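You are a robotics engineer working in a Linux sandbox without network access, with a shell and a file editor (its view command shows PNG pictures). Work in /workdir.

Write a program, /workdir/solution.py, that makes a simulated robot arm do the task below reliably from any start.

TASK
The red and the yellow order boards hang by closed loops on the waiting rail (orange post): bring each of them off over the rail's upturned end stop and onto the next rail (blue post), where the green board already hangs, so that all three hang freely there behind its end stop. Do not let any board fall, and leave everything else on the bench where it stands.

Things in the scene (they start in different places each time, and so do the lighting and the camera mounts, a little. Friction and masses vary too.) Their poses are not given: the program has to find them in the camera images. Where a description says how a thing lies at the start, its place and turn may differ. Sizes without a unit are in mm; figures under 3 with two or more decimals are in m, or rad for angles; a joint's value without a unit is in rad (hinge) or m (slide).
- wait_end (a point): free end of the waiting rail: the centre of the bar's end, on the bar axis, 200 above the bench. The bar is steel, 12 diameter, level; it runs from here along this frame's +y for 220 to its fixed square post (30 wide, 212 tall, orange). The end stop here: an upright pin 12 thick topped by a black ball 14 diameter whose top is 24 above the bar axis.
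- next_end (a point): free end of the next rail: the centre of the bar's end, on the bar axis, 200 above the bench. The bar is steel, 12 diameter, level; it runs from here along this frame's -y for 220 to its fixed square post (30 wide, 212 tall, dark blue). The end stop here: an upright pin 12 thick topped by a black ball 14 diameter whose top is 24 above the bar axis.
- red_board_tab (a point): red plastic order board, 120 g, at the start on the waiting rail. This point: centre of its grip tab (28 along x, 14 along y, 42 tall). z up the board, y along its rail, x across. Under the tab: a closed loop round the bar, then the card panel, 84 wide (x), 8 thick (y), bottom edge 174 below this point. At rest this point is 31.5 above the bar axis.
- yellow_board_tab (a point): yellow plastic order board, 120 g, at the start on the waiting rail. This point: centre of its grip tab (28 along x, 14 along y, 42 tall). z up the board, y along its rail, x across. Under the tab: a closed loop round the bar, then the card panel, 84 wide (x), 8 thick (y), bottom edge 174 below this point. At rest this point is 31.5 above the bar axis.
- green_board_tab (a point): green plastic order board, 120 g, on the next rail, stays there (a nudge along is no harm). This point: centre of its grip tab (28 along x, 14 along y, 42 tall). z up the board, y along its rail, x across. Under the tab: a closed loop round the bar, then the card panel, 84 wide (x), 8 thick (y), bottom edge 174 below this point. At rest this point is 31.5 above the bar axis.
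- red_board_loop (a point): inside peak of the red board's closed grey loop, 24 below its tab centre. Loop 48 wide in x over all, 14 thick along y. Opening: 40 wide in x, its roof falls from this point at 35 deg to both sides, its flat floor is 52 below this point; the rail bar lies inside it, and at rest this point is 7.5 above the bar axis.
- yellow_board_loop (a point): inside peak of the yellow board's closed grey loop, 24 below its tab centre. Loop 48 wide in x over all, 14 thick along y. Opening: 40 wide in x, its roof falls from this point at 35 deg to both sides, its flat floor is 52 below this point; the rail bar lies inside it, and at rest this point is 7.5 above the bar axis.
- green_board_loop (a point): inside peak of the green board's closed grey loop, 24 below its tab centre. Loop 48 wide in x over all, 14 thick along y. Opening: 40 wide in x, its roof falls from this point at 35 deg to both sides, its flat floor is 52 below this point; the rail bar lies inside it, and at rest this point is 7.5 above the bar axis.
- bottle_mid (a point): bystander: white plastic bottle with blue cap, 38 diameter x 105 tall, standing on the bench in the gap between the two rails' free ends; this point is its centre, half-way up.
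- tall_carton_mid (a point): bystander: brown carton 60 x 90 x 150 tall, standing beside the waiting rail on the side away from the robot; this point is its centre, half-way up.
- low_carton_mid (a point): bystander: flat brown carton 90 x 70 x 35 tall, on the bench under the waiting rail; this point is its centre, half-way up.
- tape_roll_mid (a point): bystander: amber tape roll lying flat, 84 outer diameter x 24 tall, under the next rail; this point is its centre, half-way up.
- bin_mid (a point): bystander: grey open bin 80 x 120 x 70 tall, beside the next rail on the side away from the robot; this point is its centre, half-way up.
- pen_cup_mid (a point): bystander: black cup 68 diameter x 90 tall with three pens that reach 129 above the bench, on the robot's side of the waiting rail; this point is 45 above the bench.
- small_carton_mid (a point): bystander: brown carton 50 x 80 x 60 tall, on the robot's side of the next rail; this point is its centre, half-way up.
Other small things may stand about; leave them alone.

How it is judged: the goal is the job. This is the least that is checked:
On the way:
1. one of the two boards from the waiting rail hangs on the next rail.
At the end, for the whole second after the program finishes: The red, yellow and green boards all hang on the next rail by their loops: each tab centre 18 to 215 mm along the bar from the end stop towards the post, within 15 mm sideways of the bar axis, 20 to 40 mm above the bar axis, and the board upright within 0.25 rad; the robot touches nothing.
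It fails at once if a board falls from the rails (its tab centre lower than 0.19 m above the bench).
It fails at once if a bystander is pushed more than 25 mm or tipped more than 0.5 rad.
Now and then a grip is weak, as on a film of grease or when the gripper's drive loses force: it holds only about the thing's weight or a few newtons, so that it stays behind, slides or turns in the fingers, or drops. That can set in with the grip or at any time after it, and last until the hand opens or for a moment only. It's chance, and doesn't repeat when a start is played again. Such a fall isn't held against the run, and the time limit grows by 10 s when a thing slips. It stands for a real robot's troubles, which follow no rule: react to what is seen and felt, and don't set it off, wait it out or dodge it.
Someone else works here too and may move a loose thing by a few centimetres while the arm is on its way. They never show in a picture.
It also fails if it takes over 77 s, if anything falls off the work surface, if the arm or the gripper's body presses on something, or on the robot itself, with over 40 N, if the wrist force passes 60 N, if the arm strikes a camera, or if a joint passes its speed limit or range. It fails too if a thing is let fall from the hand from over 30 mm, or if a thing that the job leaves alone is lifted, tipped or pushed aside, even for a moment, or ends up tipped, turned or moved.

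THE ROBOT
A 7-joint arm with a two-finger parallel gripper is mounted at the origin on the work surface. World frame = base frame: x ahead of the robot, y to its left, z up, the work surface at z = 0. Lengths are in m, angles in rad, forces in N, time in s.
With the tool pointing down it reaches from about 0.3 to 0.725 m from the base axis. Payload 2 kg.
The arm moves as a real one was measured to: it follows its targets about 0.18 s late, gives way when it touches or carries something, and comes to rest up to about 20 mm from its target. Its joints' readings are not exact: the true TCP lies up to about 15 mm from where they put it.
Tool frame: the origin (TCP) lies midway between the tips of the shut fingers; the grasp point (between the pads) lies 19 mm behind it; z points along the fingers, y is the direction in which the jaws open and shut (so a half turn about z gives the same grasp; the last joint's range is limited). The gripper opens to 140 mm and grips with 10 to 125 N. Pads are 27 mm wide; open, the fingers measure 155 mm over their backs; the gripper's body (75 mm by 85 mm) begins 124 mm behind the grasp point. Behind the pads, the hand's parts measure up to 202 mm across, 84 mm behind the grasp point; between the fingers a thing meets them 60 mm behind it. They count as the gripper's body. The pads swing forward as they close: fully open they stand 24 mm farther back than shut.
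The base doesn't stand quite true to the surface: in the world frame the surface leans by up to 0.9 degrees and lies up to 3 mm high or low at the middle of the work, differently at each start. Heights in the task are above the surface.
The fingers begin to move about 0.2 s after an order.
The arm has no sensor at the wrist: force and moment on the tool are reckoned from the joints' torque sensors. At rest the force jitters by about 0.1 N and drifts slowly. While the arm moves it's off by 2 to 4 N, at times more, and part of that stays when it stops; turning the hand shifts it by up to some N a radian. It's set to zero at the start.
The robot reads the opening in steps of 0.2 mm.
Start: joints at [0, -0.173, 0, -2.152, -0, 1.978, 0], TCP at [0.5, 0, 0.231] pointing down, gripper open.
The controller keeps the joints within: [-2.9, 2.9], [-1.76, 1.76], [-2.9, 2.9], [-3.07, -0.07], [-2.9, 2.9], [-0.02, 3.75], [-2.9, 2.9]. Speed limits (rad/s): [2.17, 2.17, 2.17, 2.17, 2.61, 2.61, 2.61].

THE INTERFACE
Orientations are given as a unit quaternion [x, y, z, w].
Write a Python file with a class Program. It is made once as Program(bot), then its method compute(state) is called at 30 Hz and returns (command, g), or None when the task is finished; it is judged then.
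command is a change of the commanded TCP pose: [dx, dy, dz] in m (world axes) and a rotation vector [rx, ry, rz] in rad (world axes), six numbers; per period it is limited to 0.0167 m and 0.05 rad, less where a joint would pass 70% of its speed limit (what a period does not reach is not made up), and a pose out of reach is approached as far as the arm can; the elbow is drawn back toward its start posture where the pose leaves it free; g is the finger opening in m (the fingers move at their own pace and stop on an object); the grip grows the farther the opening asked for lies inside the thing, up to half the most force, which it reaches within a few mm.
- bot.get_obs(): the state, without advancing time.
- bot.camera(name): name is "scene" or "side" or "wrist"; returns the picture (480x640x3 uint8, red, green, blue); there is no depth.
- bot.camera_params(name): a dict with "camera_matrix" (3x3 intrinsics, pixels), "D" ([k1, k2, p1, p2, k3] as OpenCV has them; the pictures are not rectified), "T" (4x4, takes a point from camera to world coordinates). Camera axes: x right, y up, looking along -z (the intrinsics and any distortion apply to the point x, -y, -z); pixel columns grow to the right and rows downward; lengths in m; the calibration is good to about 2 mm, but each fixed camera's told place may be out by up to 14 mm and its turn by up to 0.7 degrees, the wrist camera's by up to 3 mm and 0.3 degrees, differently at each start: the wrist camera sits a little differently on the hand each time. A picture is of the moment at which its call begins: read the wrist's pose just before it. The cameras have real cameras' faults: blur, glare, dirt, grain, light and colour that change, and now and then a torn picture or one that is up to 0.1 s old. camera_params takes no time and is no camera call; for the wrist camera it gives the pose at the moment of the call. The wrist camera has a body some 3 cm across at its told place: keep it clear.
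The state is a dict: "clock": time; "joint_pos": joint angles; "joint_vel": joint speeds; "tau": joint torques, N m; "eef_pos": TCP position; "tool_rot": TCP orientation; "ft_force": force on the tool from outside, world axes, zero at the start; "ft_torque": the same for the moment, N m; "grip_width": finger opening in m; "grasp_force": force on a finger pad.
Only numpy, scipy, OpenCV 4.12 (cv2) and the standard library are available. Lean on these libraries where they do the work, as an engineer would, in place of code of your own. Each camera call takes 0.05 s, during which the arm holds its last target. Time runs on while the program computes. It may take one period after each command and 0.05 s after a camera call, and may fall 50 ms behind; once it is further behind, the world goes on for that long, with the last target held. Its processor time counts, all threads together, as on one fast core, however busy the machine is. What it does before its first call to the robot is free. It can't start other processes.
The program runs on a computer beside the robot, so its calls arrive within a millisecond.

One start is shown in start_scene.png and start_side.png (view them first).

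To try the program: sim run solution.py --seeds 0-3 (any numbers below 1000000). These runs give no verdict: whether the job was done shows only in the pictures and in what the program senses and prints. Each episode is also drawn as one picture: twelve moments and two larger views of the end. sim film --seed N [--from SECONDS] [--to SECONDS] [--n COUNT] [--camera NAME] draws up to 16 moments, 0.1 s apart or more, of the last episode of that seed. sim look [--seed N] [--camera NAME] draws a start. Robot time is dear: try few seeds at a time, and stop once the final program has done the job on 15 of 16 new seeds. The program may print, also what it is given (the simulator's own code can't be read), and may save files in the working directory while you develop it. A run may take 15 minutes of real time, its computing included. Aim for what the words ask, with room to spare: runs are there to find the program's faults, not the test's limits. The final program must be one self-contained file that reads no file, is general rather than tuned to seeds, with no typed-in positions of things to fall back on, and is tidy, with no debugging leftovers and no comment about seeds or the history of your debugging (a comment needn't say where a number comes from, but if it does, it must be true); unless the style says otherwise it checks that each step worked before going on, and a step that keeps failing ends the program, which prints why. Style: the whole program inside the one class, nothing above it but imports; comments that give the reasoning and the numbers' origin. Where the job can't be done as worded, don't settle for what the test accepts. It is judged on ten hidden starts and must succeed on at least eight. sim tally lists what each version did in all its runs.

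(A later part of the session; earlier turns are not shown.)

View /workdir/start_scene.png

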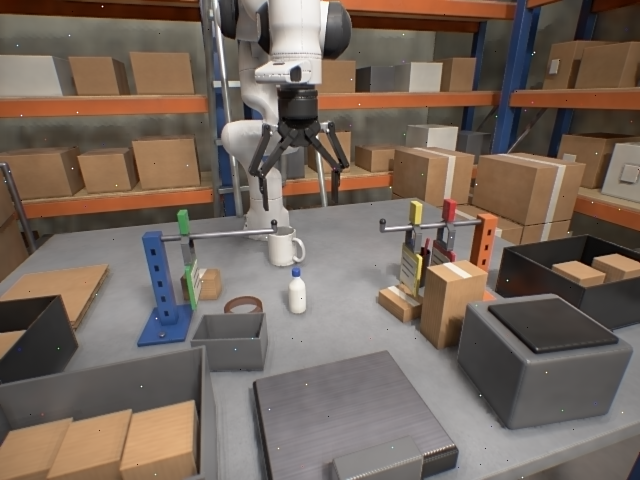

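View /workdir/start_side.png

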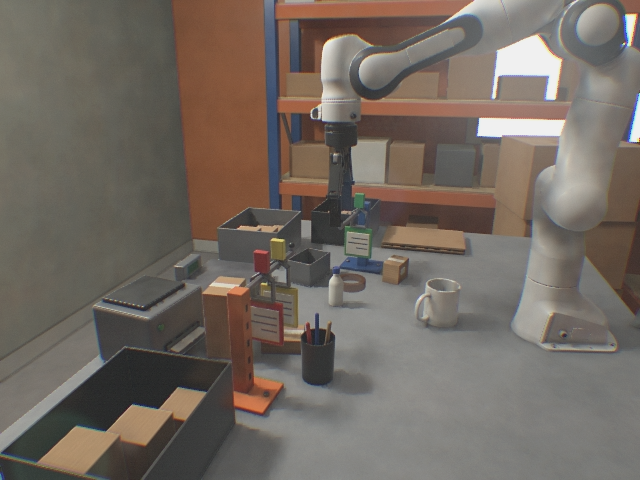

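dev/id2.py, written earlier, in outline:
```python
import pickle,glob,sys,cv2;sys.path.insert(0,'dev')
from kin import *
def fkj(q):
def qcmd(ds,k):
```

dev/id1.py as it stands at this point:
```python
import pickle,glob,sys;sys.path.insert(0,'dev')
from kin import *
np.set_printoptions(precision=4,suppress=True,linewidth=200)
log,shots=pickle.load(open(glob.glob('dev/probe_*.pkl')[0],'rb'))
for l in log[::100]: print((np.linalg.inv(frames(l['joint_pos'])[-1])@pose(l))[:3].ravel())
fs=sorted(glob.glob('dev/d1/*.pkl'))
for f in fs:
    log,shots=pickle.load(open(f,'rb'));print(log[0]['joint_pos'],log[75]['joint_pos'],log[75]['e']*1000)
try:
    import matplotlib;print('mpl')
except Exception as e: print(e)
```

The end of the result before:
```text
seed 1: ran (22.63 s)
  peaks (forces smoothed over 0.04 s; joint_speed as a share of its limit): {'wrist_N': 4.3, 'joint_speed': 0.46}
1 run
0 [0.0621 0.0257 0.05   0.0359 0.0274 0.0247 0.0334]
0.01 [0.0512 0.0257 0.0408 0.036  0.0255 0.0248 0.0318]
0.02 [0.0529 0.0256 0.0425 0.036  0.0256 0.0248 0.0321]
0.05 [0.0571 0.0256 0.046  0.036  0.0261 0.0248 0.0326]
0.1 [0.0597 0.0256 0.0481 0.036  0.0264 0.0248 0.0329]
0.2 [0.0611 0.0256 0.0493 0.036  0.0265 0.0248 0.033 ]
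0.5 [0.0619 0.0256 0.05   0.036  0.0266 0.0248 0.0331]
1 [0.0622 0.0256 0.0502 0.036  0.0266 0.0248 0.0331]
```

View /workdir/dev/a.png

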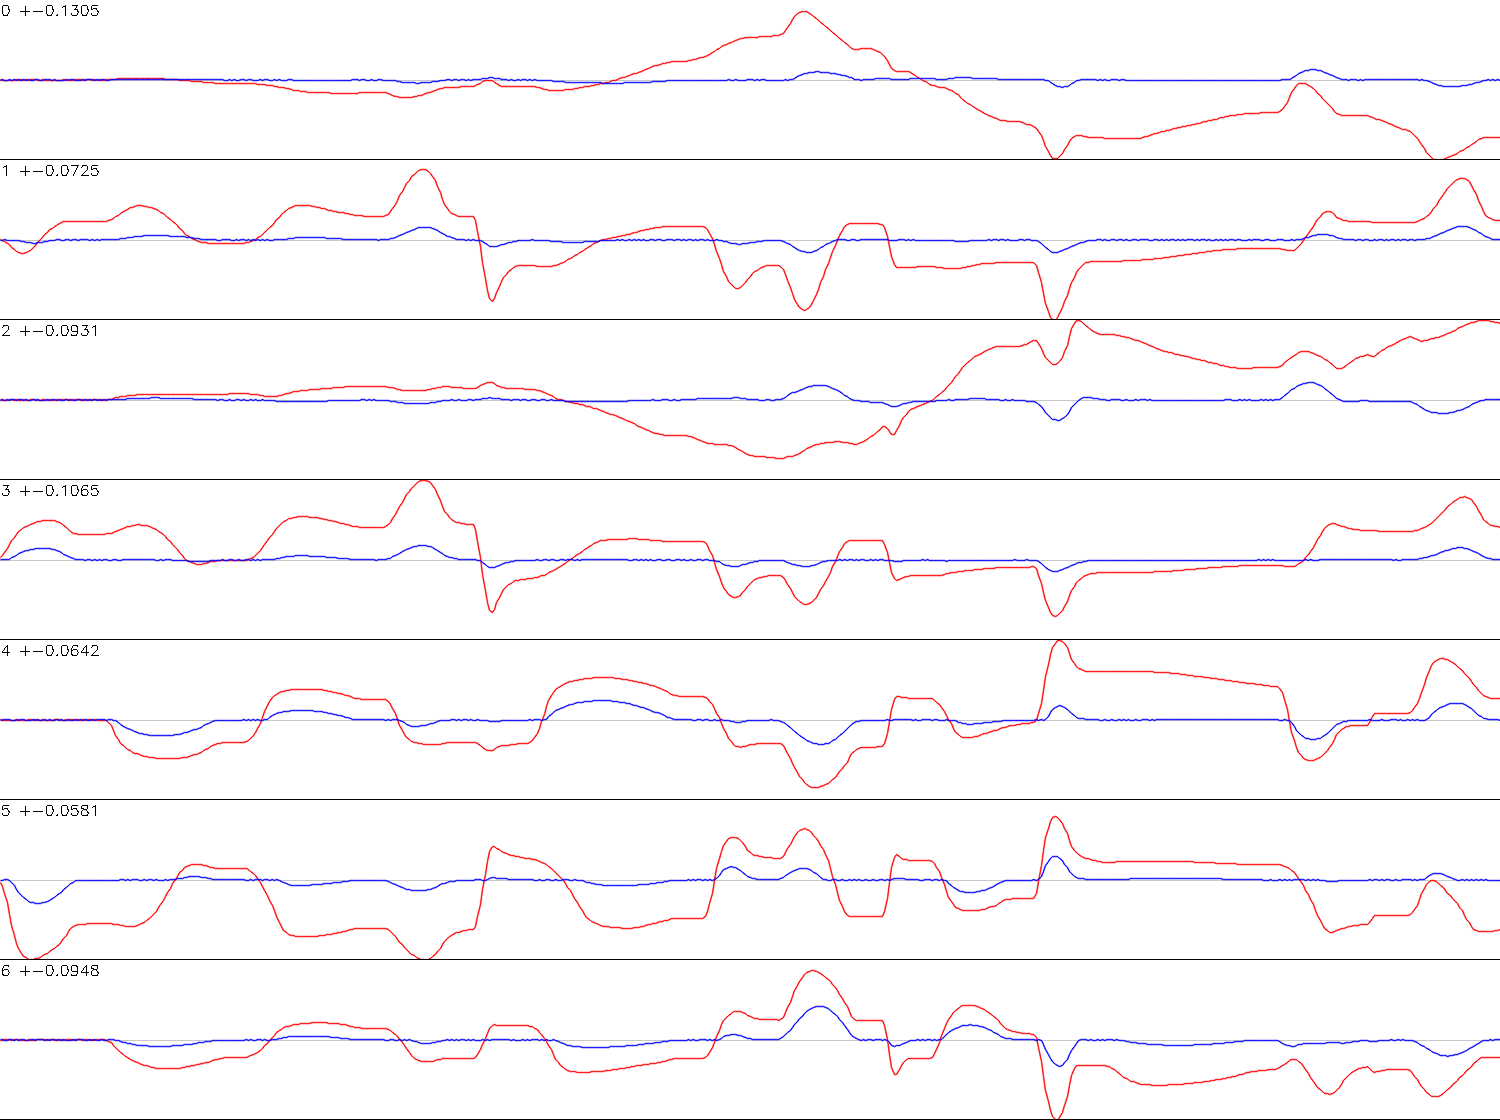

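```bash
cd /workdir && cat > dev/id3.py <<'E'
import sys;sys.path.insert(0,'dev')
from id2 import *
from scipy.optimize import least_squares
log=pickle.load(open('dev/id.pkl','rb'));ds=np.array([l['d'] for l in log]);q=np.array([l['joint_pos'] for l in log])
print(np.diff([l['clock'] for l in log])[:5])
def simj(u,q0,P):
    d,tau,b,bias,m=P;N=len(u);sub=6;dt=1/30/sub
    t=np.arange(N*sub)*dt;uu=np.interp(t-d,np.arange(N)/30,u);x=q0;v=0;out=[]
    for i in range(N*sub):
        if i%sub==0:out.append(x)
        e=uu[i]-x-bias; p=m*v+dt*e; p=max(abs(p)-dt*b,0)*(1 if p>0 else -1); v=p/(m+dt*tau); x+=v*dt
    return np.array(out)
def fit(qc,j):
    r=least_squares(lambda P:simj(qc[:,j],q[0,j],P)-q[:,j],[.1,.08,.02,0,.002],bounds=([0,.005,0,-.05,0],[.3,.4,.1,.05,.05]),x_scale=[.01,.01,.002,.002,.001],diff_step=1e-3,max_nfev=25);return r
for k in (.002,.004,.006,.008,.012):
    qc=qcmd(ds,k);print(k,[fit(qc,j).fun.std() for j in (0,2)])
qc=qcmd(ds,.006);res=[]
for j in range(7):
    r=fit(qc,j);print(j,r.x,r.fun.std());res.append(r.fun)
plot([np.array(res).T],'dev/a.png')
E
python3 dev/id3.py
```

```text
[0.0333 0.0334 0.0333 0.0333 0.0334]
0.002 [np.float64(0.049251344708914936), np.float64(0.041483014493003456)]
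0.004 [np.float64(0.04612191224497106), np.float64(0.039635285519587414)]
0.006 [np.float64(0.04412167987781036), np.float64(0.03818323090008863)]
0.008 [np.float64(0.04351615580541708), np.float64(0.03833879523326207)]
0.012 [np.float64(0.04342465577649855), np.float64(0.03849491557270537)]
0 [ 0.0461  0.2371  0.0167 -0.024   0.05  ] 0.04412167987781036
1 [ 0.1722  0.1528  0.0121 -0.001   0.    ] 0.009461707715936215
2 [0.0095 0.0539 0.0203 0.0223 0.0076] 0.03818323090008863
3 [0.0859 0.1926 0.0246 0.0099 0.0041] 0.008735074745959531
4 [0.1153 0.0894 0.0212 0.0052 0.0024] 0.008744870461396657
5 [ 0.1457  0.08    0.0203 -0.0094  0.0001] 0.008264582528918226
6 [ 0.1428  0.0829  0.0216 -0.0068  0.002 ] 0.008232525720320743
```

```bash
cd /workdir && cat > dev/id4.py <<'E'
import sys;sys.path.insert(0,'dev')
from id2 import *
log=pickle.load(open('dev/id.pkl','rb'));ds=np.array([l['d'] for l in log]);q=np.array([l['joint_pos'] for l in log])
print(np.linalg.norm(ds[:,:3],axis=1).max(),np.linalg.norm(ds[:,3:],axis=1).max())
p,Rm,_=fkj(q0);print(p)
qc=qcmd(ds,.006)
for i,(l,d) in enumerate(zip(log,ds)):
    p=p+d[:3];Rm=R.from_rotvec(d[3:]).as_matrix()@Rm
    if not d.any() and (i+1==len(ds) or ds[i+1].any()):
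        print(i,(p-l['eef_pos'])*1e3,R.from_matrix(Rm@pose(l)[:3,:3].T).as_rotvec(),q[i],qc[i][[0,2]])
E
python3 dev/id4.py
```

```text
0.010503299178805037 0.04800885647891208
[ 0.4997 -0.      0.2308]
44 [-0.3068 -0.0017  5.2004] [-0.      0.0141 -0.    ] [ 0.     -0.2021 -0.     -1.8668  0.      1.6778 -0.    ] [-0.  0.]
103 [ 3.7537 -3.9431  3.5394] [-0.0163 -0.0034  0.0278] [ 0.0467 -0.1003  0.0637 -1.8859 -0.3703  1.7052 -0.2161] [0.0417 0.0704]
162 [0.7878 2.4153 5.5007] [ 0.014   0.0111 -0.0265] [ 0.0359 -0.0511  0.0195 -1.7576 -0.1709  1.6228 -0.1049] [0.0148 0.0352]
200 [-0.1473 -5.1883  8.6273] [-0.0135  0.0156  0.0149] [-0.0385  0.1437 -0.0577 -1.424  -0.2293  1.4795 -0.1405] [-0.0516 -0.0416]
223 [-2.3089 -4.9607  3.3217] [-0.0199 -0.0161 -0.0089] [-0.0119  0.0888 -0.0395 -1.5089 -0.2372  1.4901 -0.1387] [-0.0254 -0.0232]
297 [-1.3318  1.8748  5.2079] [ 0.0196 -0.0001  0.0193] [-0.2145  0.0467 -0.0929 -1.5032  0.344   1.38   -0.4362] [-0.1842 -0.1339]
329 [-2.8147 -3.9908  1.4761] [-0.0213 -0.004  -0.023 ] [-0.2264  0.0017 -0.0547 -1.6031  0.331   1.4756 -0.378 ] [-0.1576 -0.1191]
373 [-0.4213 -4.124   3.6063] [-0.0154  0.0074 -0.0164] [ 0.0149 -0.1454  0.2615 -1.7092 -0.0581  1.5766  0.3969] [0.0582 0.2254]
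393 [-3.1633  4.3515  3.2931] [ 0.0172 -0.0123  0.0197] [ 0.0479 -0.1451  0.1791 -1.721  -0.0575  1.5833  0.3545] [0.0433 0.1804]
437 [-6.9923 -6.3048  4.3517] [-0.0194 -0.0025 -0.0174] [ 0.1395 -0.1602  0.1801 -1.7391 -0.1054  1.4313  0.6882] [0.0596 0.2524]
466 [-0.6528  7.2725  1.9223] [ 0.0146 -0.0177  0.0121] [ 0.0579 -0.2979 -0.077  -1.9212 -0.0054  1.601   0.3967] [-0.0441  0.0117]
540 [1.6664 1.5718 1.6474] [ 0.0158 -0.0149  0.0155] [ 0.012  -0.298  -0.0852 -1.9569  0.0062  1.6535  0.16  ] [-0.0438 -0.0455]
578 [ 3.3136 -5.392   8.4437] [-0.0171  0.0141  0.017 ] [ 0.2423 -0.2391  0.2224 -1.9492 -0.2203  1.6447  0.0231] [0.1839 0.271 ]
595 [ 3.0954 -1.6535  7.1701] [-0.0107  0.0122  0.0179] [ 0.2577 -0.2391  0.1974 -1.9455 -0.2204  1.6443  0.0112] [0.1819 0.2643]
639 [0.3841 3.1723 7.4166] [0.0127 0.0099 0.0152] [ 0.0848 -0.0349 -0.111  -1.6481 -0.0002  1.6846 -0.3373] [-0.0098 -0.0213]
```

```bash
cd /workdir && cat > dev/id5.py <<'E'
import sys;sys.path.insert(0,'dev')
from id2 import *
log=pickle.load(open('dev/id.pkl','rb'));ds=np.array([l['d'] for l in log]);q=np.array([l['joint_pos'] for l in log])
def qc2(ds,k,mode):
    q=q0.copy();p,Rm,_=fkj(q);out=[]
    for d in ds:
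        p=p+d[:3];Rm=R.from_rotvec(d[3:]).as_matrix()@Rm
        for it in range(2):
            pp,RR,J=fkj(q);Ji=np.linalg.pinv(J);N=np.eye(7)-Ji@J
            w={'all':np.ones(7),'3':np.eye(7)[2],'35':np.eye(7)[2]+np.eye(7)[4],'135':np.array([1,0,1,0,1,0,0]),'no7':np.array([1,1,1,1,1,1,0])}[mode]
            q=q+Ji@np.r_[p-pp,R.from_matrix(Rm@RR.T).as_rotvec()]+(it==0)*k*N@(w*(q0-q))
        out.append(q)
    return np.array(out)
for mode in ('all','3','35','135','no7'):
  for k in (.005,.01,.02,.033,.06,.1):
    qc=qc2(ds,k,mode);print(mode,k,(qc[:-7]-q[7:]).std(0))
E
python3 dev/id5.py
```

```text
all 0.005 [0.0494 0.0206 0.0455 0.0287 0.0188 0.0203 0.0205]
all 0.01 [0.0483 0.0205 0.0448 0.0287 0.0183 0.0203 0.0203]
all 0.02 [0.0499 0.0204 0.0462 0.0287 0.0183 0.0203 0.0205]
all 0.033 [0.0522 0.0204 0.048  0.0287 0.0187 0.0203 0.0209]
all 0.06 [0.0549 0.0204 0.0502 0.0287 0.019  0.0203 0.0212]
all 0.1 [0.0566 0.0204 0.0517 0.0287 0.0192 0.0203 0.0213]
3 0.005 [0.0407 0.0207 0.0367 0.0287 0.0181 0.0203 0.0197]
3 0.01 [0.0266 0.0207 0.0242 0.0288 0.0161 0.0204 0.0181]
3 0.02 [0.0124 0.0208 0.0108 0.0288 0.0139 0.0204 0.0166]
3 0.033 [0.025  0.0208 0.0211 0.0288 0.0133 0.0205 0.0167]
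3 0.06 [0.0528 0.0208 0.0458 0.0288 0.0155 0.0205 0.0186]
3 0.1 [0.076  0.0208 0.0666 0.0288 0.0192 0.0206 0.0207]
35 0.005 [0.0412 0.0207 0.0372 0.0287 0.0182 0.0203 0.0198]
35 0.01 [0.0271 0.0207 0.0249 0.0288 0.0163 0.0203 0.0182]
35 0.02 [0.009  0.0207 0.0085 0.0288 0.014  0.0204 0.0168]
35 0.033 [0.0188 0.0207 0.0154 0.0288 0.0132 0.0204 0.0168]
35 0.06 [0.0455 0.0207 0.0392 0.0288 0.0149 0.0204 0.0185]
35 0.1 [0.0669 0.0207 0.0587 0.0288 0.0179 0.0205 0.0202]
135 0.005 [0.0431 0.0206 0.0407 0.0288 0.0175 0.0203 0.0193]
135 0.01 [0.0405 0.0205 0.0392 0.0288 0.0165 0.0204 0.0188]
135 0.02 [0.0423 0.0204 0.0409 0.0287 0.0161 0.0204 0.019 ]
135 0.033 [0.0453 0.0204 0.0432 0.0287 0.0163 0.0204 0.0194]
135 0.06 [0.0488 0.0203 0.046  0.0287 0.0168 0.0203 0.0199]
135 0.1 [0.0511 0.0203 0.048  0.0287 0.0172 0.0203 0.0202]
no7 0.005 [0.0435 0.0206 0.0411 0.0288 0.0176 0.0203 0.0194]
no7 0.01 [0.0412 0.0205 0.0398 0.0288 0.0166 0.0204 0.0188]
no7 0.02 [0.0432 0.0204 0.0417 0.0287 0.0162 0.0204 0.019 ]
no7 0.033 [0.0462 0.0204 0.0441 0.0287 0.0163 0.0203 0.0195]
no7 0.06 [0.0498 0.0203 0.0469 0.0287 0.0168 0.0203 0.02  ]
no7 0.1 [0.052  0.0203 0.0488 0.0287 0.0171 0.0203 0.0203]
```

```bash
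cd /workdir && cat > dev/arm.py <<'E'
import sys;sys.path.insert(0,'dev')
from id2 import *
mass=np.array([4.97,.647,3.23,3.59,1.23,1.67,.736+1.3])
com=np.array([[0,0,-.05],[0,-.03,0],[.028,.039,-.067],[-.053,.104,.027],[-.012,.041,-.038],[.06,-.014,-.01],[0,0,.15]])
ine=np.array([.02,.015,.03,.025,.025,.004,.008])
def MJ(q):
    F=frames(q);z=F[:,:3,2];o=F[:,:3,3];M=np.zeros((7,7))
    for i in range(7):
        c=o[i]+F[i,:3,:3]@com[i];Jv=np.cross(z,c-o).T.copy();Jv[:,i+1:]=0;Jw=z.T.copy();Jw[:,i+1:]=0
        M+=mass[i]*Jv.T@Jv+ine[i]*Jw.T@Jw
    return M,z,o
def ikstep(q,p,Rm,k):
    w=np.eye(7)[2]+np.eye(7)[4]
    for it in range(2):
        pp,RR,J=fkj(q);Ji=np.linalg.pinv(J);N=np.eye(7)-Ji@J
        q=q+Ji@np.r_[p-pp,R.from_matrix(Rm@RR.T).as_rotvec()]+(it==0)*k*N@(w*(q0-q))
    return q
def qc2(ds,k):
    q=q0.copy();p,Rm,_=fkj(q);out=[]
    for d in ds:
        p=p+d[:3];Rm=R.from_rotvec(d[3:]).as_matrix()@Rm;q=ikstep(q,p,Rm,k);out.append(q)
    return np.array(out)
P0=np.r_[[40,30,50,25,35,25,10],[750,15],[4,6,5,5,3,2,1],[37,2],[1,1,1,1,1,.5,.4],[.1,.1,1.,.107],np.zeros(7)]
def mats(P,M,z,o):
    J=np.concatenate([np.cross(z[None],(o[6]+P[:,28,None]*z[6])[:,None]-o[None]),np.broadcast_to(z,(len(P),7,3))],2)
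    A=J[...,:3]@J[...,:3].transpose(0,2,1);B=z@z.T;I=np.eye(7)
    K=P[:,:7,None]*I+P[:,7,None,None]*A+P[:,8,None,None]*B
    D=P[:,9:16,None]*I+P[:,16,None,None]*A+P[:,17,None,None]*B
    return K,D,M*P[:,27,None,None]+P[:,26,None,None]*I
def advance(P,K,D,M,x,v,fr,u,dt,ext=0):
    A=M+dt*D+dt*dt*K;b=(M@v[...,None])[...,0]+dt*((K@(u-x)[...,None])[...,0]+P[:,29:36]+ext)
    f=P[:,18:25]*dt;v=v.copy()
    for it in range(5):
        for j in range(7):
            r=b[:,j]-(A[:,j]*v).sum(1)+A[:,j,j]*v[:,j]
            v[:,j]=np.sign(r)*np.maximum(abs(r)-f[:,j],0)/A[:,j,j]
    return x+v*dt,v
def sim(P,qc,q,pre):
    n=len(P);x=np.tile(q[0],(n,1));v=x*0;out=[];sub=3
    qq=np.vstack([np.tile(q0,(20,1)),qc,qc[-1:]])
    for i in range(len(qc)):
        out.append(x);K,D,M=mats(P,*pre[i])
        for s in range(sub):
            t=20+i+(s+1)/sub-1-P[:,25]*30;a=t.astype(int);w=(t-a)[:,None]
            x,v=advance(P,K,D,M,x,v,0,qq[a]*(1-w)+qq[a+1]*w,1/30/sub)
    return np.array(out).transpose(1,0,2)
if __name__=='__main__':
    log=pickle.load(open('dev/id.pkl','rb'));ds=np.array([l['d'] for l in log]);q=np.array([l['joint_pos'] for l in log])
    pre=[MJ(x) for x in q];qc=qc2(ds,.022);P=P0.copy();sc=np.where(P0>0,P0,.3)
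    for it in range(12):
        h=.02;S=sim(np.vstack([P,P+np.diag(sc*h)]),qc,q,pre)-q;r=S[0].ravel();Jc=(S[1:]-S[0]).reshape(len(P),-1).T/h
        print(it,S[0].std(0));lam=3e-4
        st=-np.linalg.solve(Jc.T@Jc+(lam+1e-3)*np.eye(len(P)),Jc.T@r+lam*(P-P0)/sc);st*=min(1,.3/abs(st).max());P=P+st*sc;P[:29]=np.maximum(P[:29],.02*sc[:29])
    print(P);np.save('dev/P.npy',P);plot([S[0]],'dev/a.png')
    print(np.std([fkj(a)[0]-fkj(b)[0] for a,b in zip(S[0]+q,q)],axis=0))
E
time python3 dev/arm.py
```

```text
0 [0.0094 0.006  0.0078 0.0066 0.0097 0.0046 0.0071]
1 [0.0083 0.0051 0.0069 0.0056 0.008  0.0038 0.006 ]
2 [0.0073 0.0042 0.0062 0.0046 0.0064 0.003  0.005 ]
3 [0.0066 0.0034 0.0056 0.0035 0.005  0.0024 0.004 ]
4 [0.0061 0.0026 0.0051 0.0026 0.0039 0.0017 0.0033]
5 [0.0057 0.002  0.0048 0.0018 0.003  0.0012 0.0026]
6 [0.0056 0.0017 0.0047 0.0014 0.0024 0.0008 0.002 ]
7 [0.0056 0.0016 0.0046 0.0014 0.0021 0.0006 0.0017]
8 [0.0056 0.0016 0.0045 0.0014 0.0021 0.0006 0.0015]
9 [0.0056 0.0015 0.0045 0.0013 0.0021 0.0005 0.0015]
10 [0.0056 0.0015 0.0045 0.0013 0.0021 0.0006 0.0015]
11 [0.0056 0.0015 0.0045 0.0013 0.0021 0.0005 0.0015]
[ 35.1324  16.1934  36.6326  11.0272  21.6211  13.5426   8.2886 180.1836   8.9784   3.376    3.0442   3.1004   2.5035   1.9294   1.198    0.8936  18.2719   1.2494   0.3436   0.5442   0.4392   0.4547
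   0.5441   0.3281   0.3411   0.062    0.0617   0.4876   0.1457   0.2306   0.5125  -0.0216  -0.5099   0.0362   0.0936   0.0232]
[0.0004 0.0008 0.0005]

real	0m13.024s
user	0m13.290s
sys	0m0.097s
```

```bash
cd /workdir && cat > dev/ctl.py <<'E'
import sys;sys.path.insert(0,'dev')
from arm import *
from multiprocessing import Pool
P=np.load('dev/P.npy')[None]
class Arm:
    def __init__(s,P=P):
        s.P=P;s.x=q0[None].copy();s.v=s.x*0;s.p,s.R,_=fkj(q0);s.h=[q0]*10;s.load=0
    def step(s,d):
        d=np.r_[d[:3]*min(1,.0167/(np.linalg.norm(d[:3])+1e-12)),d[3:]*min(1,.05/(np.linalg.norm(d[3:])+1e-12))]
        s.p=s.p+d[:3];s.R=R.from_rotvec(d[3:]).as_matrix()@s.R;s.h.append(ikstep(s.h[-1],s.p,s.R,.022))
        K,D,M=mats(s.P,*MJ(s.x[0]));ext=-fkj(s.x[0])[2][2]*s.load*.49
        for k in range(3):
            t=len(s.h)-2+(k+1)/3-s.P[0,25]*30;a=int(t);w=t-a
            s.x,s.v=advance(s.P,K,D,M,s.x,s.v,0,(s.h[a]*(1-w)+s.h[a+1]*w)[None],1/90,ext)
def traj():
    W=[([.5,0,.36,0,0],.8,0),([.55,-.17,.4,0,0],1.2,12),([.55,.2,.33,.3,0],1.8,12),([.52,.2,.3,.3,0],.7,12),([.52,.2,.218,.3,0],1.,15),([.52,.2,.247,.3,0],.8,8),([.55,.1,.247,.3,0],1.6,0),
    ([.556,.08,.247,.3,.4],1.2,0),([.565,.05,.27,.3,.4],1.2,0),([.565,.05,.33,.3,0],1.2,0),([.46,-.07,.3,-.3,0],1.5,0),([.46,-.07,.247,-.3,0],1.,12),([.43,-.17,.247,-.3,0],2,0),([.43,-.17,.218,-.3,0],.8,15)]
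    x=np.r_[fkj(q0)[0],0,0];X=[];fine=[]
    for i,(y,T,w) in enumerate(W):
        n=int(T*30);u=np.minimum(np.arange(1,n+w+1)/n,1);u=u*u*(3-2*u);X+=list(x+(np.array(y)-x)*u[:,None]);x=np.array(y);fine+=[1 if i>=4 and i!=10 else 0]*n+[1]*w
    X=np.array(X);return X[:,:3],(R.from_euler('ZX',X[:,3:])*R.from_quat([1,0,0,0])),np.array(fine)>0
TP,TR,FINE=traj()
Kq=P[0,:7];F=P[0,18:25]
def run(g,PP=P,show=0):
    lag,tau,acc,ff,v0,e0,kp,ki=g
    a=Arm(PP);I=np.zeros(6);off=np.zeros(6);E=[];pv=np.zeros(6);pp,pr=TP[0],TR[0];L=int(lag);s=np.zeros(7)
    for i in range(len(TP)):
        a.load=1.2*(i>290);q=a.x[0];p,Rm,J=fkj(q);j=max(i-L,0)
        tw=np.r_[TP[i]-pp,(TR[i]*pr.inv()).as_rotvec()];pp,pr=TP[i],TR[i]
        e=np.r_[TP[j]-p,(TR[j]*R.from_matrix(Rm).inv()).as_rotvec()];E.append(e)
        Ji=np.linalg.pinv(J);qd=Ji@tw+(np.eye(7)-Ji@J)@(-.022*q*[0,0,1,0,1,0,0])
        Jf=J[:3]+np.cross(J[3:].T,-.205*Rm[:,2]).T
        K=np.diag(Kq)+180*Jf.T@Jf+9*J[3:].T@J[3:]
        s=np.tanh(qd*30/v0+Ji@e/e0)
        I+=ki*e/30
        o=J@np.linalg.solve(K,ff*F*s-P[0,29:36])+tau*30*tw+acc*900*(tw-pv)+kp*e+I;pv=tw
        a.step(tw+o-off);off=o
    E=np.array(E)
    if show: plot([E*[1,1,1,.2,.2,.2]],'dev/a.png',scale=.008)
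    return E
def cost(g):
    E=run(g);return np.sqrt(np.mean(np.sum((E*[1,1,1,.12,.12,.05])**2,1)*np.where(FINE,1,.1)))*1e3
if __name__=='__main__':
    G=[(7,0,0,0,1,1,0,1.5),(7,0,0,0,1,1,0.7,2.5),(7,0,0,0,1,1,1.5,3)]+[(l,t,0,ff,v0,e0,kp,ki) for l,t in((6,0),(5,.04),(3,.1)) for ff in (1,) for v0 in (.01,.03) for e0 in (.004,.015) for kp,ki in((0,1),(.5,1.5))]
    with Pool(4) as p:
        for g,c in zip(G,p.map(cost,G)):print(g,round(c,2))
E
export OMP_NUM_THREADS=1; time python3 dev/ctl.py
```

```text
(7, 0, 0, 0, 1, 1, 0, 1.5) 3.61
(7, 0, 0, 0, 1, 1, 0.7, 2.5) 2.29
(7, 0, 0, 0, 1, 1, 1.5, 3) 2.79
(6, 0, 0, 1, 0.01, 0.004, 0, 1) 2.09
(6, 0, 0, 1, 0.01, 0.004, 0.5, 1.5) 1.6
(6, 0, 0, 1, 0.01, 0.015, 0, 1) 2.16
(6, 0, 0, 1, 0.01, 0.015, 0.5, 1.5) 1.72
(6, 0, 0, 1, 0.03, 0.004, 0, 1) 2.13
(6, 0, 0, 1, 0.03, 0.004, 0.5, 1.5) 1.62
(6, 0, 0, 1, 0.03, 0.015, 0, 1) 2.46
(6, 0, 0, 1, 0.03, 0.015, 0.5, 1.5) 1.94
(5, 0.04, 0, 1, 0.01, 0.004, 0, 1) 1.97
(5, 0.04, 0, 1, 0.01, 0.004, 0.5, 1.5) 1.54
(5, 0.04, 0, 1, 0.01, 0.015, 0, 1) 2.04
(5, 0.04, 0, 1, 0.01, 0.015, 0.5, 1.5) 1.62
(5, 0.04, 0, 1, 0.03, 0.004, 0, 1) 2.09
(5, 0.04, 0, 1, 0.03, 0.004, 0.5, 1.5) 1.61
(5, 0.04, 0, 1, 0.03, 0.015, 0, 1) 2.48
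(5, 0.04, 0, 1, 0.03, 0.015, 0.5, 1.5) 1.94
(3, 0.1, 0, 1, 0.01, 0.004, 0, 1) 2.63
(3, 0.1, 0, 1, 0.01, 0.004, 0.5, 1.5) 2.06
(3, 0.1, 0, 1, 0.01, 0.015, 0, 1) 2.91
(3, 0.1, 0, 1, 0.01, 0.015, 0.5, 1.5) 2.28
(3, 0.1, 0, 1, 0.03, 0.004, 0, 1) 2.67
(3, 0.1, 0, 1, 0.03, 0.004, 0.5, 1.5) 2.1
(3, 0.1, 0, 1, 0.03, 0.015, 0, 1) 3.19
(3, 0.1, 0, 1, 0.03, 0.015, 0.5, 1.5) 2.49

real	0m15.497s
user	0m49.377s
sys	0m0.241s
```

```bash
cd /workdir && cat > dev/ctl2.py <<'E'
import sys;sys.path.insert(0,'dev')
from ctl import *
def c2(x):
    return cost((int(round(x[0])),*x[1:]))
if __name__=='__main__':
    rng=np.random.default_rng(0);m=np.array([6,.03,.004,1,.015,.004,.7,2.]);sd=np.array([.7,.03,.006,.15,.006,.002,.3,.8])
    with Pool(4) as p:
        for it in range(8):
            X=m+sd*rng.normal(size=(40,8));X[:,4:6]=np.maximum(X[:,4:6],[.004,.002]);c=np.array(p.map(c2,X));b=X[np.argsort(c)[:8]];m=b.mean(0);sd=.5*sd+.6*b.std(0);print(np.sort(c)[:3],m)
    E=run((int(round(m[0])),*m[1:]),show=1)
E
export OMP_NUM_THREADS=1; time python3 dev/ctl2.py
```

View /workdir/dev/a.png

```text
[1.4502 1.4515 1.4964] [6.009  0.0217 0.0014 1.0418 0.0155 0.0034 0.8805 2.199 ]
[1.2441 1.308  1.3132] [6.0648 0.012  0.0006 1.0514 0.0202 0.0029 1.0105 2.0732]
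[1.1851 1.2225 1.2246] [ 5.8895  0.0127 -0.0005  1.0637  0.0184  0.0028  1.1021  2.0395]
[1.1681 1.1727 1.2081] [ 5.9359  0.0092 -0.0004  1.0513  0.0152  0.0023  1.1252  1.8759]
[1.145  1.1502 1.1719] [5.9259 0.0151 0.0002 1.082  0.0152 0.0024 1.1859 1.5013]
[1.1349 1.1539 1.1816] [6.0718 0.01   0.0009 1.1279 0.0146 0.0023 1.1767 1.5427]
[1.1247 1.1446 1.1589] [5.9615 0.0118 0.0009 1.0902 0.0126 0.0021 1.2391 1.617 ]
[1.1111 1.1282 1.1421] [6.0678 0.0099 0.0002 1.0635 0.0138 0.0022 1.2485 1.056 ]

real	2m51.100s
user	9m30.905s
sys	0m0.233s
```

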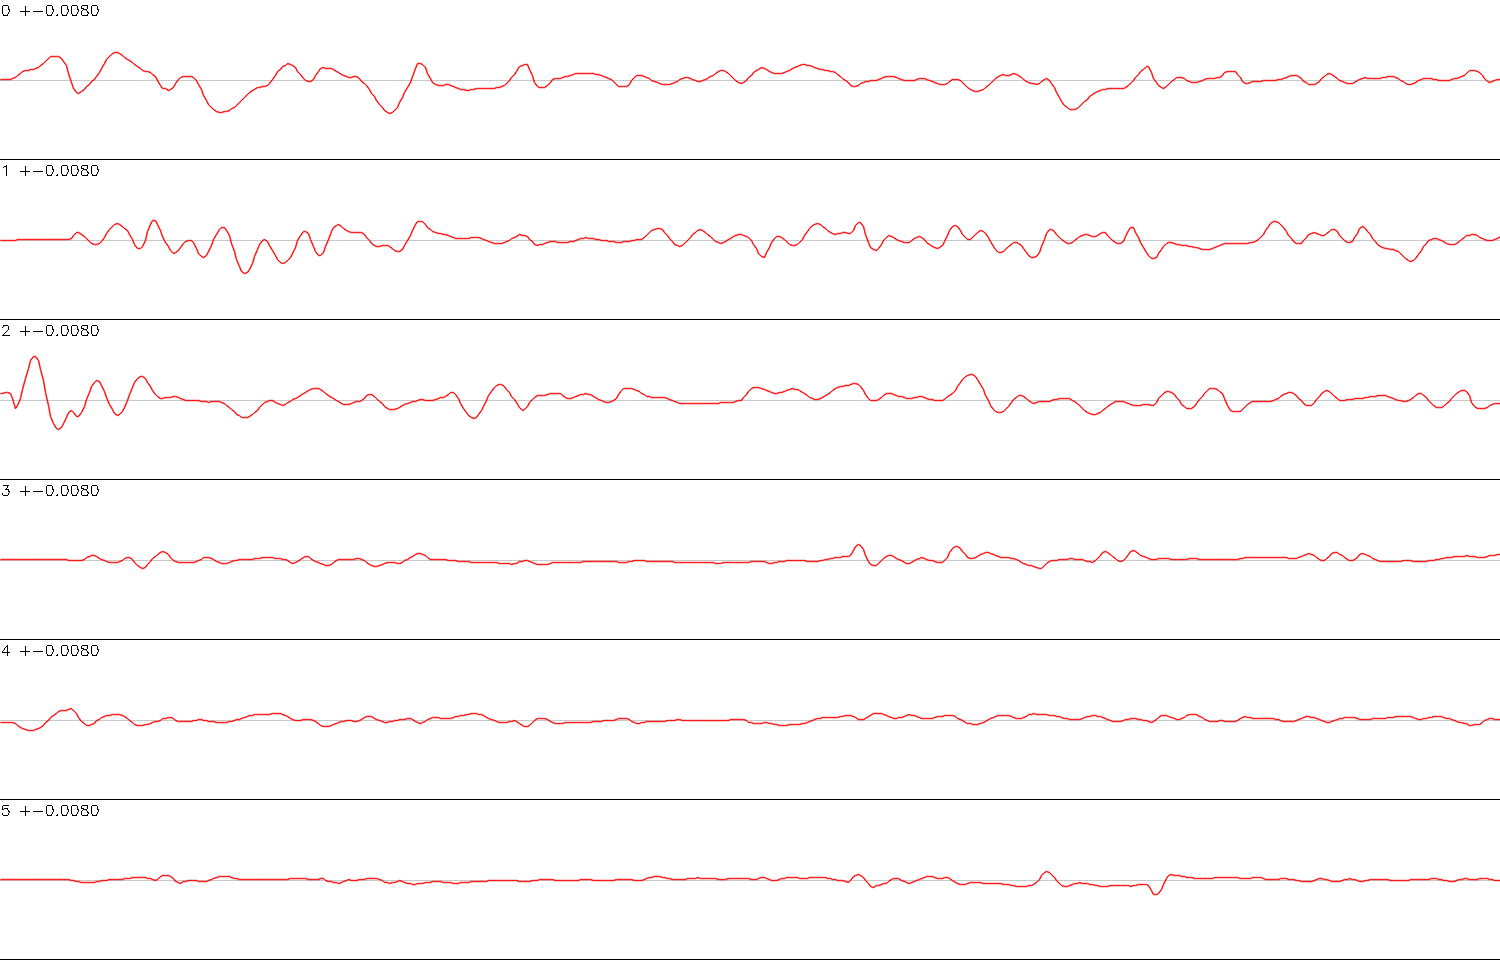

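```bash
cd /workdir && cat > dev/vis.py <<'E'
import numpy as np, cv2
from types import SimpleNamespace
from scipy.optimize import least_squares
from scipy.spatial.transform import Rotation
class V:
    BAR_Z, BALL_UP, BALL_R, POST_AT = 0.200, 0.017, 0.007, 0.235
    HUES = {"red": (355, 14), "orange": (25, 17), "yellow": (57, 13), "green": (130, 35), "blue": (218, 25)}
    def _view(self, picture, cam):
        rgb = cv2.GaussianBlur(picture, (0, 0), 0.7).astype(np.float32)
        grey = np.median(rgb[:260:4, ::4].reshape(-1, 3), axis=0)
        rgb *= grey.mean() / grey / 255
        return SimpleNamespace(rgb=rgb, hsv=cv2.cvtColor(rgb, cv2.COLOR_RGB2HSV), K=cam["camera_matrix"], D=cam["D"], eye=cam["T"][:3, 3], axes=cam["T"][:3, :3] * [1, -1, -1])
    @staticmethod
    def _project(view, points):
        c = (points - view.eye) @ view.axes
        n = c[..., :2] / c[..., 2:]
        n = n * (1 + view.D[0] * (n * n).sum(-1, keepdims=True))
        return n * np.diag(view.K)[:2] + view.K[:2, 2]
    @staticmethod
    def _on_plane(view, pixel, z):
        n = cv2.undistortPoints(np.array([[pixel]], float), view.K, view.D)[0, 0]
        ray = view.axes @ np.append(n, 1)
        return view.eye + ray * (z - view.eye[2]) / ray[2]
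    @staticmethod
    def _sample(image, pixels):
        grid = pixels.reshape(len(pixels), -1, 2).astype(np.float32)
        out = cv2.remap(image, grid, None, cv2.INTER_LINEAR)
        return out.reshape(pixels.shape[:-1] + image.shape[2:])
    def _colour(self, view, name):
        hue, width = self.HUES[name]
        off = np.abs((view.hsv[..., 0] - hue + 180) % 360 - 180)
        return np.clip((width - off) / 4 + 0.5, 0, 1) * np.clip((view.hsv[..., 1] - 0.15) / 0.12, 0, 1) * (view.hsv[..., 2] > 0.1)
    def _discs(self, view, feature, z, radius, count):
        r = view.K[0, 0] * radius / (view.eye[2] - z) * 1.03
        pad = int(r) + 5
        wide = cv2.copyMakeBorder(feature, pad, pad, pad, pad, cv2.BORDER_REPLICATE)
        def shifted(d):
            u, v = np.rint(d).astype(int) + pad
            return wide[v:v + 480, u:u + 640]
        turns = np.arange(12) * np.pi / 6
        steps = np.stack([shifted(d * (r - 2)) - shifted(d * (r + 2.5)) for d in np.c_[np.cos(turns), np.sin(turns)]], -1)
        steps.sort(-1)
        score = cv2.GaussianBlur(steps[..., 2:7].mean(-1), (0, 0), 1)
        found = []
        for _ in range(count):
            _, best, _, pixel = cv2.minMaxLoc(score)
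            found.append((best, self._on_plane(view, pixel, z)))
            cv2.circle(score, pixel, int(2 * r), -1, -1)
        return found
    @staticmethod
    def _frame(p):
        T = np.eye(4); T[:3, 3] = p[:3]; T[:3, :3] = Rotation.from_euler("ZX", p[3:5]).as_matrix(); return T
    @staticmethod
    def _apply(T, pts): return pts @ T[:3, :3].T + T[:3, 3]
    def _spot_rail(self, view, colour, side):
        dark = -np.log(view.rgb.max(-1) + 0.03)
        post = self._colour(view, colour)
        yaws = np.radians(np.arange(-55, 55.1, 0.5)) + (side < 0) * np.pi
        along, across = np.c_[-np.sin(yaws), np.cos(yaws), 0 * yaws], np.c_[np.cos(yaws), np.sin(yaws), 0 * yaws]
        def strip(ball, s, x, z):
            return self._project(view, ball + [0, 0, z] + along[:, None, None] * s[:, None, None] + across[:, None, None] * x[:, None])
        best = (0, None); s_all=[]
        for contrast, ball in self._discs(view, dark, self.BAR_Z + self.BALL_UP, self.BALL_R, 6):
            profile = np.median(self._sample(dark, strip(ball, np.linspace(0.012, 0.21, 45), np.linspace(-0.01, 0.01, 17), -self.BALL_UP)), 1)
            bar = np.abs(np.diff(profile)).sum(1)
            top = self._sample(post, strip(ball, self.POST_AT + np.linspace(-0.01, 0.01, 5), np.linspace(-0.01, 0.01, 5), -0.005)).mean((1, 2))
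            score = contrast * bar * top
            k = score.argmax(); s_all.append((round(contrast,2),round(float(bar[k]),2),round(float(top[k]),2)))
            if score[k] > best[0]: best = (score[k], np.r_[ball - [0, 0, self.BALL_UP], yaws[k], 0])
        self.dbg=s_all
        return best
    def _outline(self, view, rail):
        """points + outward normals"""
        T = self._frame(rail)
        ball = self._apply(T, np.array([0, 0, self.BALL_UP]))
        sight = (ball - view.eye) / np.linalg.norm(ball - view.eye)
        a = np.cross(sight, [0, 1, 0]); a /= np.linalg.norm(a)
        turns = np.arange(24)[:, None] * np.pi / 12
        rim = np.cos(turns) * a + np.sin(turns) * np.cross(sight, a)
        sides = np.repeat([[1, 0, 0], [-1, 0, 0], [0, 1, 0], [0, -1, 0]], 6, 0)
        edge = [0, self.POST_AT, 0.012] + 0.015 * sides + np.cross(sides, [0, 0, 1]) * np.tile(np.linspace(-0.011, 0.011, 6), 4)[:, None]
        return np.vstack([ball + self.BALL_R * rim, self._apply(T, edge)]), np.vstack([rim, sides @ T[:3, :3].T])
    def _edges(self, view, rail, shift, reach):
        points, normals = self._outline(view, rail)
        at = self._project(view, points)
        out = self._project(view, points + 0.001 * normals) - at
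        out /= np.linalg.norm(out, axis=1, keepdims=True)
        at = at + shift
        steps = np.arange(-reach - 1, reach + 1.01, 0.25)
        profile = sum(self._sample(view.rgb, at[:, None] + out[:, None] * steps[:, None] + k * out[:, None, ::-1] * [1, -1]) for k in (-1, 0, 1)) / 3
        change = profile[:, 8:] - profile[:, :-8]
        strength = np.linalg.norm(change, axis=2)
        strength[:24] = np.maximum(change[:24].sum(2), 0) / 1.7
        steps = steps[4:-4]
        k = (strength * np.exp(-0.5 * (steps / reach) ** 2 * 0.7)).argmax(1)
        near = np.abs(steps - steps[k, None]) <= 1.0
        w = near * np.maximum(strength - 0.7 * strength[np.arange(48), k, None], 0) + 1e-9*near
        off = (w * steps).sum(1) / w.sum(1)
        s = strength[np.arange(48), k] / view.rgb[:260:8, ::8].mean()
        weight = np.clip(s / 0.3, 0, 1) * (np.abs(steps[k]) < reach) * ((at > 6) & (at < [634, 474])).all(1)
        return at + out * off[:, None], out, weight
    def _fit_rail(self, views, rail, pr=1.5):
        x = np.r_[rail, np.zeros(2 * len(views))]
        for reach in (9, 6, 4, 2.5, 2.5):
            found = [self._edges(v, x[:5], s, reach) for v, s in zip(views, x[5:].reshape(-1, 2))]
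            def misfit(x):
                r = [w * ((self._project(v, self._outline(v, x[:5])[0]) + s - at) * out).sum(1) for v, s, (at, out, w) in zip(views, x[5:].reshape(-1, 2), found)]
                r = np.concatenate(r)
                return np.r_[r / (1 + (r / (0.25 * reach)) ** 2) ** 0.5, x[5:] / pr, x[4] / 0.012]
            res = least_squares(misfit, x, x_scale=np.r_[[0.001] * 3, 0.004, 0.01, np.ones(2 * len(views))], max_nfev=6)
            x = res.x
        self.found = found; self.res = res.fun
        return x
E
cat > dev/t1.py <<'E'
import sys;sys.path.insert(0,'dev')
from vis import *
import pickle,glob,os,time
np.set_printoptions(precision=2,suppress=True,linewidth=200)
v=V();tiles=[]
for f in sorted(glob.glob('dev/d1/*.pkl'),key=os.path.getmtime):
    log,shots=pickle.load(open(f,'rb')); w=[v._view(s[3],s[2]) for s in shots if s[0]=='wrist'][1:]
    row=[]
    for col,side,vs in (('blue',-1,w[:2]),('orange',1,w[2:])):
        t=time.time();sc,r=v._spot_rail(vs[0],col,side);t1=time.time()-t
        print(f,col,round(sc,2),r*1000 if r is not None else None,v.dbg[:4],round(t1,2))
        if r is None: row+=[np.zeros((140,140,3),np.uint8)]*4;continue
        x=v._fit_rail(vs,r);print('    ',x[:5]*1000,x[5:],round(time.time()-t-t1,2),v.res.std().round(2))
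        for vi,s,(at,out,wt) in zip(vs,x[5:].reshape(-1,2),v.found):
            p=v._project(vi,v._outline(vi,x[:5])[0])+s
            for sl,h in((slice(0,24),20),(slice(24,48),35)):
                c=p[sl].mean(0);k=70/h;M=np.array([[k,0,70-k*c[0]],[0,k,70-k*c[1]]])
                im=cv2.warpAffine((vi.rgb[...,::-1]*255).clip(0,255).astype(np.uint8),M,(140,140))
                for q in p[sl]:cv2.circle(im,tuple(np.rint((q-c)*k+70).astype(int)),1,(0,255,0),-1)
                row.append(im)
    tiles.append(np.hstack(row))
    print('   bottle',[[(round(a,2),(b*1000)[:2]) for a,b in v._discs(vi,v._colour(vi,'blue'),.102,.009,2)] for vi in w])
cv2.imwrite('dev/a.png',np.vstack(tiles))
E
export OMP_NUM_THREADS=1; python3 dev/t1.py | sed 's/array//g'
```

View /workdir/dev/a.png

```text
dev/d1/1.17051.pkl blue 0.57 [ 542.81 -140.03  200.   3080.51    0.  ] [(0.51, 1.12, 1.0), (0.35, 0.71, 0.03), (0.34, 0.09, 0.0), (0.32, 0.19, 0.94)] 0.29
     [ 542.2  -140.01  208.05 3076.59   -0.28] [-0.65  0.22  0.48 -0.2 ] 0.23 0.28
dev/d1/1.17051.pkl orange 0.44 [640.04 154.51 200.   523.6    0.  ] [(0.43, 0.69, 0.0), (0.33, 0.07, 0.0), (0.33, 0.98, 0.0), (0.31, 1.42, 1.0)] 0.2
     [638.49 153.11 205.45 533.28  -1.62] [ 1.45 -0.2  -1.14  0.14] 0.17 0.3
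   bottle [[(0.46, ([495.81, -15.49])), (0.45, ([ 575.64, -350.76]))], [(0.55, ([493.36, -10.51])), (0.3, ([ 479.9 , -320.16]))], [(0.6, ([494.07, -11.68])), (0.48, ([441.26, 246.96]))], [(0.63, ([439.16, 249.14])), (0.46, ([493.79,  -5.17]))]]
dev/d1/1.17461.pkl blue 0.07 [ 634.9  -133.87  200.   2251.47    0.  ] [(0.35, 0.2, 1.0), (0.33, 0.09, 0.0), (0.3, 0.11, 0.67), (0.24, 0.53, 0.0)] 0.22
     [ 636.2  -133.67  194.45 2238.34    0.01] [-0.09  0.1   0.06 -0.08] 0.16 0.24
dev/d1/1.17461.pkl orange 0.04 [632.88 211.24 200.   -34.91   0.  ] [(0.33, 0.14, 0.97), (0.3, 0.07, 0.0), (0.27, 0.0, 0.0), (0.25, 0.04, 0.24)] 0.21
     [634.51 210.25 193.91 -21.33   0.07] [ 1.02  0.13 -0.8  -0.11] 0.23 0.22
   bottle [[(0.9, ([468.65, -76.24])), (0.26, ([375.02, 153.3 ]))], [(0.82, ([467.76, -74.53])), (0.19, ([ 479.59, -289.45]))], [(0.47, ([464.26, -75.46])), (0.46, ([365.69, 167.21]))], [(0.45, ([468.19, -74.2 ])), (0.14, ([734.9 , 317.91]))]]
dev/d1/1.17089.pkl blue 0.02 [ 631.63 -134.99  200.   2338.74    0.  ] [(0.83, 0.29, 0.0), (0.57, 0.0, 0.0), (0.53, 0.24, 0.15), (0.49, 0.06, 0.0)] 0.2
     [ 635.23 -134.59  185.9  2332.2    -0.12] [-0.08  0.01  0.06 -0.  ] 0.2 0.23
dev/d1/1.17089.pkl orange 1.41 [483.35 189.82 200.   366.52   0.  ] [(0.92, 0.19, 0.22), (0.71, 1.98, 1.0), (0.55, 0.53, 1.0), (0.54, 0.38, 0.83)] 0.2
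     [481.94 190.54 193.91 368.22   2.71] [-0.34  1.2   0.24 -0.94] 0.21 0.19
   bottle [[(0.9, ([620.14, -15.69])), (0.18, ([ 446.12, -346.74]))], [(0.92, ([617.8 , -15.16])), (0.2, ([ 446.7 , -348.24]))], [(0.91, ([619.33, -14.17])), (0.0, ([ 349.38, -185.28]))], [(0.78, ([620.45, -14.93])), (0.0, ([380.74, -68.77]))]]
dev/d1/1.15918.pkl blue 0.37 [ 536.01    1.24  200.   2932.15    0.  ] [(0.46, 0.8, 1.0), (0.38, 0.36, 0.0), (0.36, 0.29, 0.96), (0.34, 0.49, 0.14)] 0.19
     [ 535.05    0.61  205.95 2931.34    3.04] [-1.28 -0.44  1.02  0.28] 0.16 0.34
dev/d1/1.15918.pkl orange 0.13 [765.6  286.57 200.   628.32   0.  ] [(0.51, 0.68, 0.35), (0.49, 0.22, 0.65), (0.43, 0.9, 0.0), (0.43, 0.01, 0.0)] 0.19
     [765.72 286.58 203.92 626.07  -0.31] [-0.32  0.26  0.25 -0.2 ] 0.24 0.23
   bottle [[(0.89, ([605.67, -33.48])), (0.48, ([450.06, 179.34]))], [(0.91, ([604.68, -30.28])), (0.19, ([ 438.34, -252.88]))], [(0.59, ([449.64, 174.37])), (0.38, ([ 547.17, -155.55]))], [(0.34, ([447.88, 175.6 ])), (0.03, ([608.16, -35.42]))]]
dev/d1/1.17836.pkl blue 1.35 [ 464.04  -55.32  200.   2949.61    0.  ] [(0.72, 1.87, 1.0), (0.55, 0.26, 0.0), (0.45, 0.35, 0.01), (0.44, 0.05, 0.0)] 0.2
     [ 463.99  -57.16  206.29 2956.14   -3.66] [-0.02  0.98  0.04 -0.76] 0.23 0.3
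dev/d1/1.17836.pkl orange 0.81 [533.66 142.83 200.    34.91   0.  ] [(0.7, 1.15, 1.0), (0.7, 0.67, 0.0), (0.62, 0.06, 0.32), (0.59, 0.64, 0.28)] 0.2
     [532.47 143.41 203.69  41.7   -3.89] [-1.37  1.3   1.07 -1.02] 0.22 0.34
   bottle [[(0.92, ([545.1 , -33.38])), (0.19, ([ 384.33, -330.36]))], [(0.9, ([544.26, -32.14])), (0.76, ([ 390.96, -261.34]))], [(0.86, ([544.16, -33.97])), (0.75, ([429.85, 240.71]))], [(0.63, ([544.54, -35.51])), (0.39, ([427.35, 243.25]))]]
dev/d1/1.16932.pkl blue 0.95 [ 481.53  -42.5   200.   2888.52    0.  ] [(0.72, 1.02, 0.0), (0.71, 0.0, 0.0), (0.66, 0.0, 0.0), (0.53, 1.77, 1.0)] 0.19
     [ 482.05  -41.66  201.14 2887.92   -1.79] [-0.89  0.36  0.7  -0.3 ] 0.26 0.32
dev/d1/1.16932.pkl orange 0.81 [538.87  54.93 200.   113.45   0.  ] [(0.81, 0.21, 0.0), (0.62, 0.53, 1.0), (0.59, 1.39, 1.0), (0.53, 0.11, 0.0)] 0.19
     [537.47  57.51 205.38 115.53   1.7 ] [-0.88  0.62  0.62 -0.5 ] 0.23 0.28
   bottle [[(0.68, ([477.78,  39.37])), (0.18, ([ 406.55, -234.89]))], [(0.76, ([477.98,  37.71])), (0.35, ([ 402.62, -223.67]))], [(0.76, ([475.38,  41.47])), (0.55, ([ 491.01, -184.39]))], [(0.43, ([472.76,  40.92])), (0.3, ([399.68, 188.87]))]]
dev/d1/1.16751.pkl blue 0.53 [ 539.47  -87.98  200.   3089.23    0.  ] [(0.5, 1.05, 1.0), (0.32, 0.22, 0.07), (0.31, 0.04, 0.0), (0.3, 0.37, 0.02)] 0.19
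     [ 538.24  -88.38  210.57 3104.67    0.84] [-1.15 -0.4   0.87  0.3 ] 0.22 0.32
dev/d1/1.16751.pkl orange 0.12 [770.54 287.87 200.   628.32   0.  ] [(0.58, 0.16, 0.0), (0.41, 0.42, 0.0), (0.29, 0.14, 0.99), (0.28, 0.43, 0.99)] 0.2
     [767.53 286.54 203.7  629.93   0.46] [ 0.04  0.42 -0.04 -0.33] 0.21 0.27
   bottle [[(0.85, ([527.44,   6.82])), (0.45, ([ 575.16, -299.25]))], [(0.8, ([525.83,   9.52])), (0.29, ([ 480.45, -280.55]))], [(0.9, ([527.03,   6.48])), (0.45, ([518.14, 254.85]))], [(0.71, ([525.38,   5.59])), (0.53, ([516.55, 255.74]))]]
dev/d1/1.14814.pkl blue 0.99 [ 463.42 -140.8   200.   3289.95    0.  ] [(0.61, 1.62, 1.0), (0.43, 0.04, 0.01), (0.43, 0.62, 0.67), (0.39, 0.33, 0.0)] 0.19
     [ 463.56 -140.58  204.75 3284.61   -0.02] [-0.84 -0.39  0.63  0.3 ] 0.23 0.31
dev/d1/1.14814.pkl orange 1.04 [557.26 102.83 200.   270.53   0.  ] [(0.61, 1.7, 1.0), (0.46, 1.08, 0.0), (0.4, 0.23, 0.87), (0.35, 0.12, 0.0)] 0.2
     [555.02 105.22 208.5  268.72  -0.34] [-1.08  0.68  0.8  -0.54] 0.21 0.3
   bottle [[(0.58, ([468.39,  19.03])), (0.42, ([ 449.53, -342.12]))], [(0.51, ([467.61,  20.59])), (0.48, ([ 544.02, -314.58]))], [(0.75, ([469.36,  19.92])), (0.73, ([417.55, 242.86]))], [(0.79, ([414.88, 243.22])), (0.51, ([467.1 ,  18.08]))]]
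```

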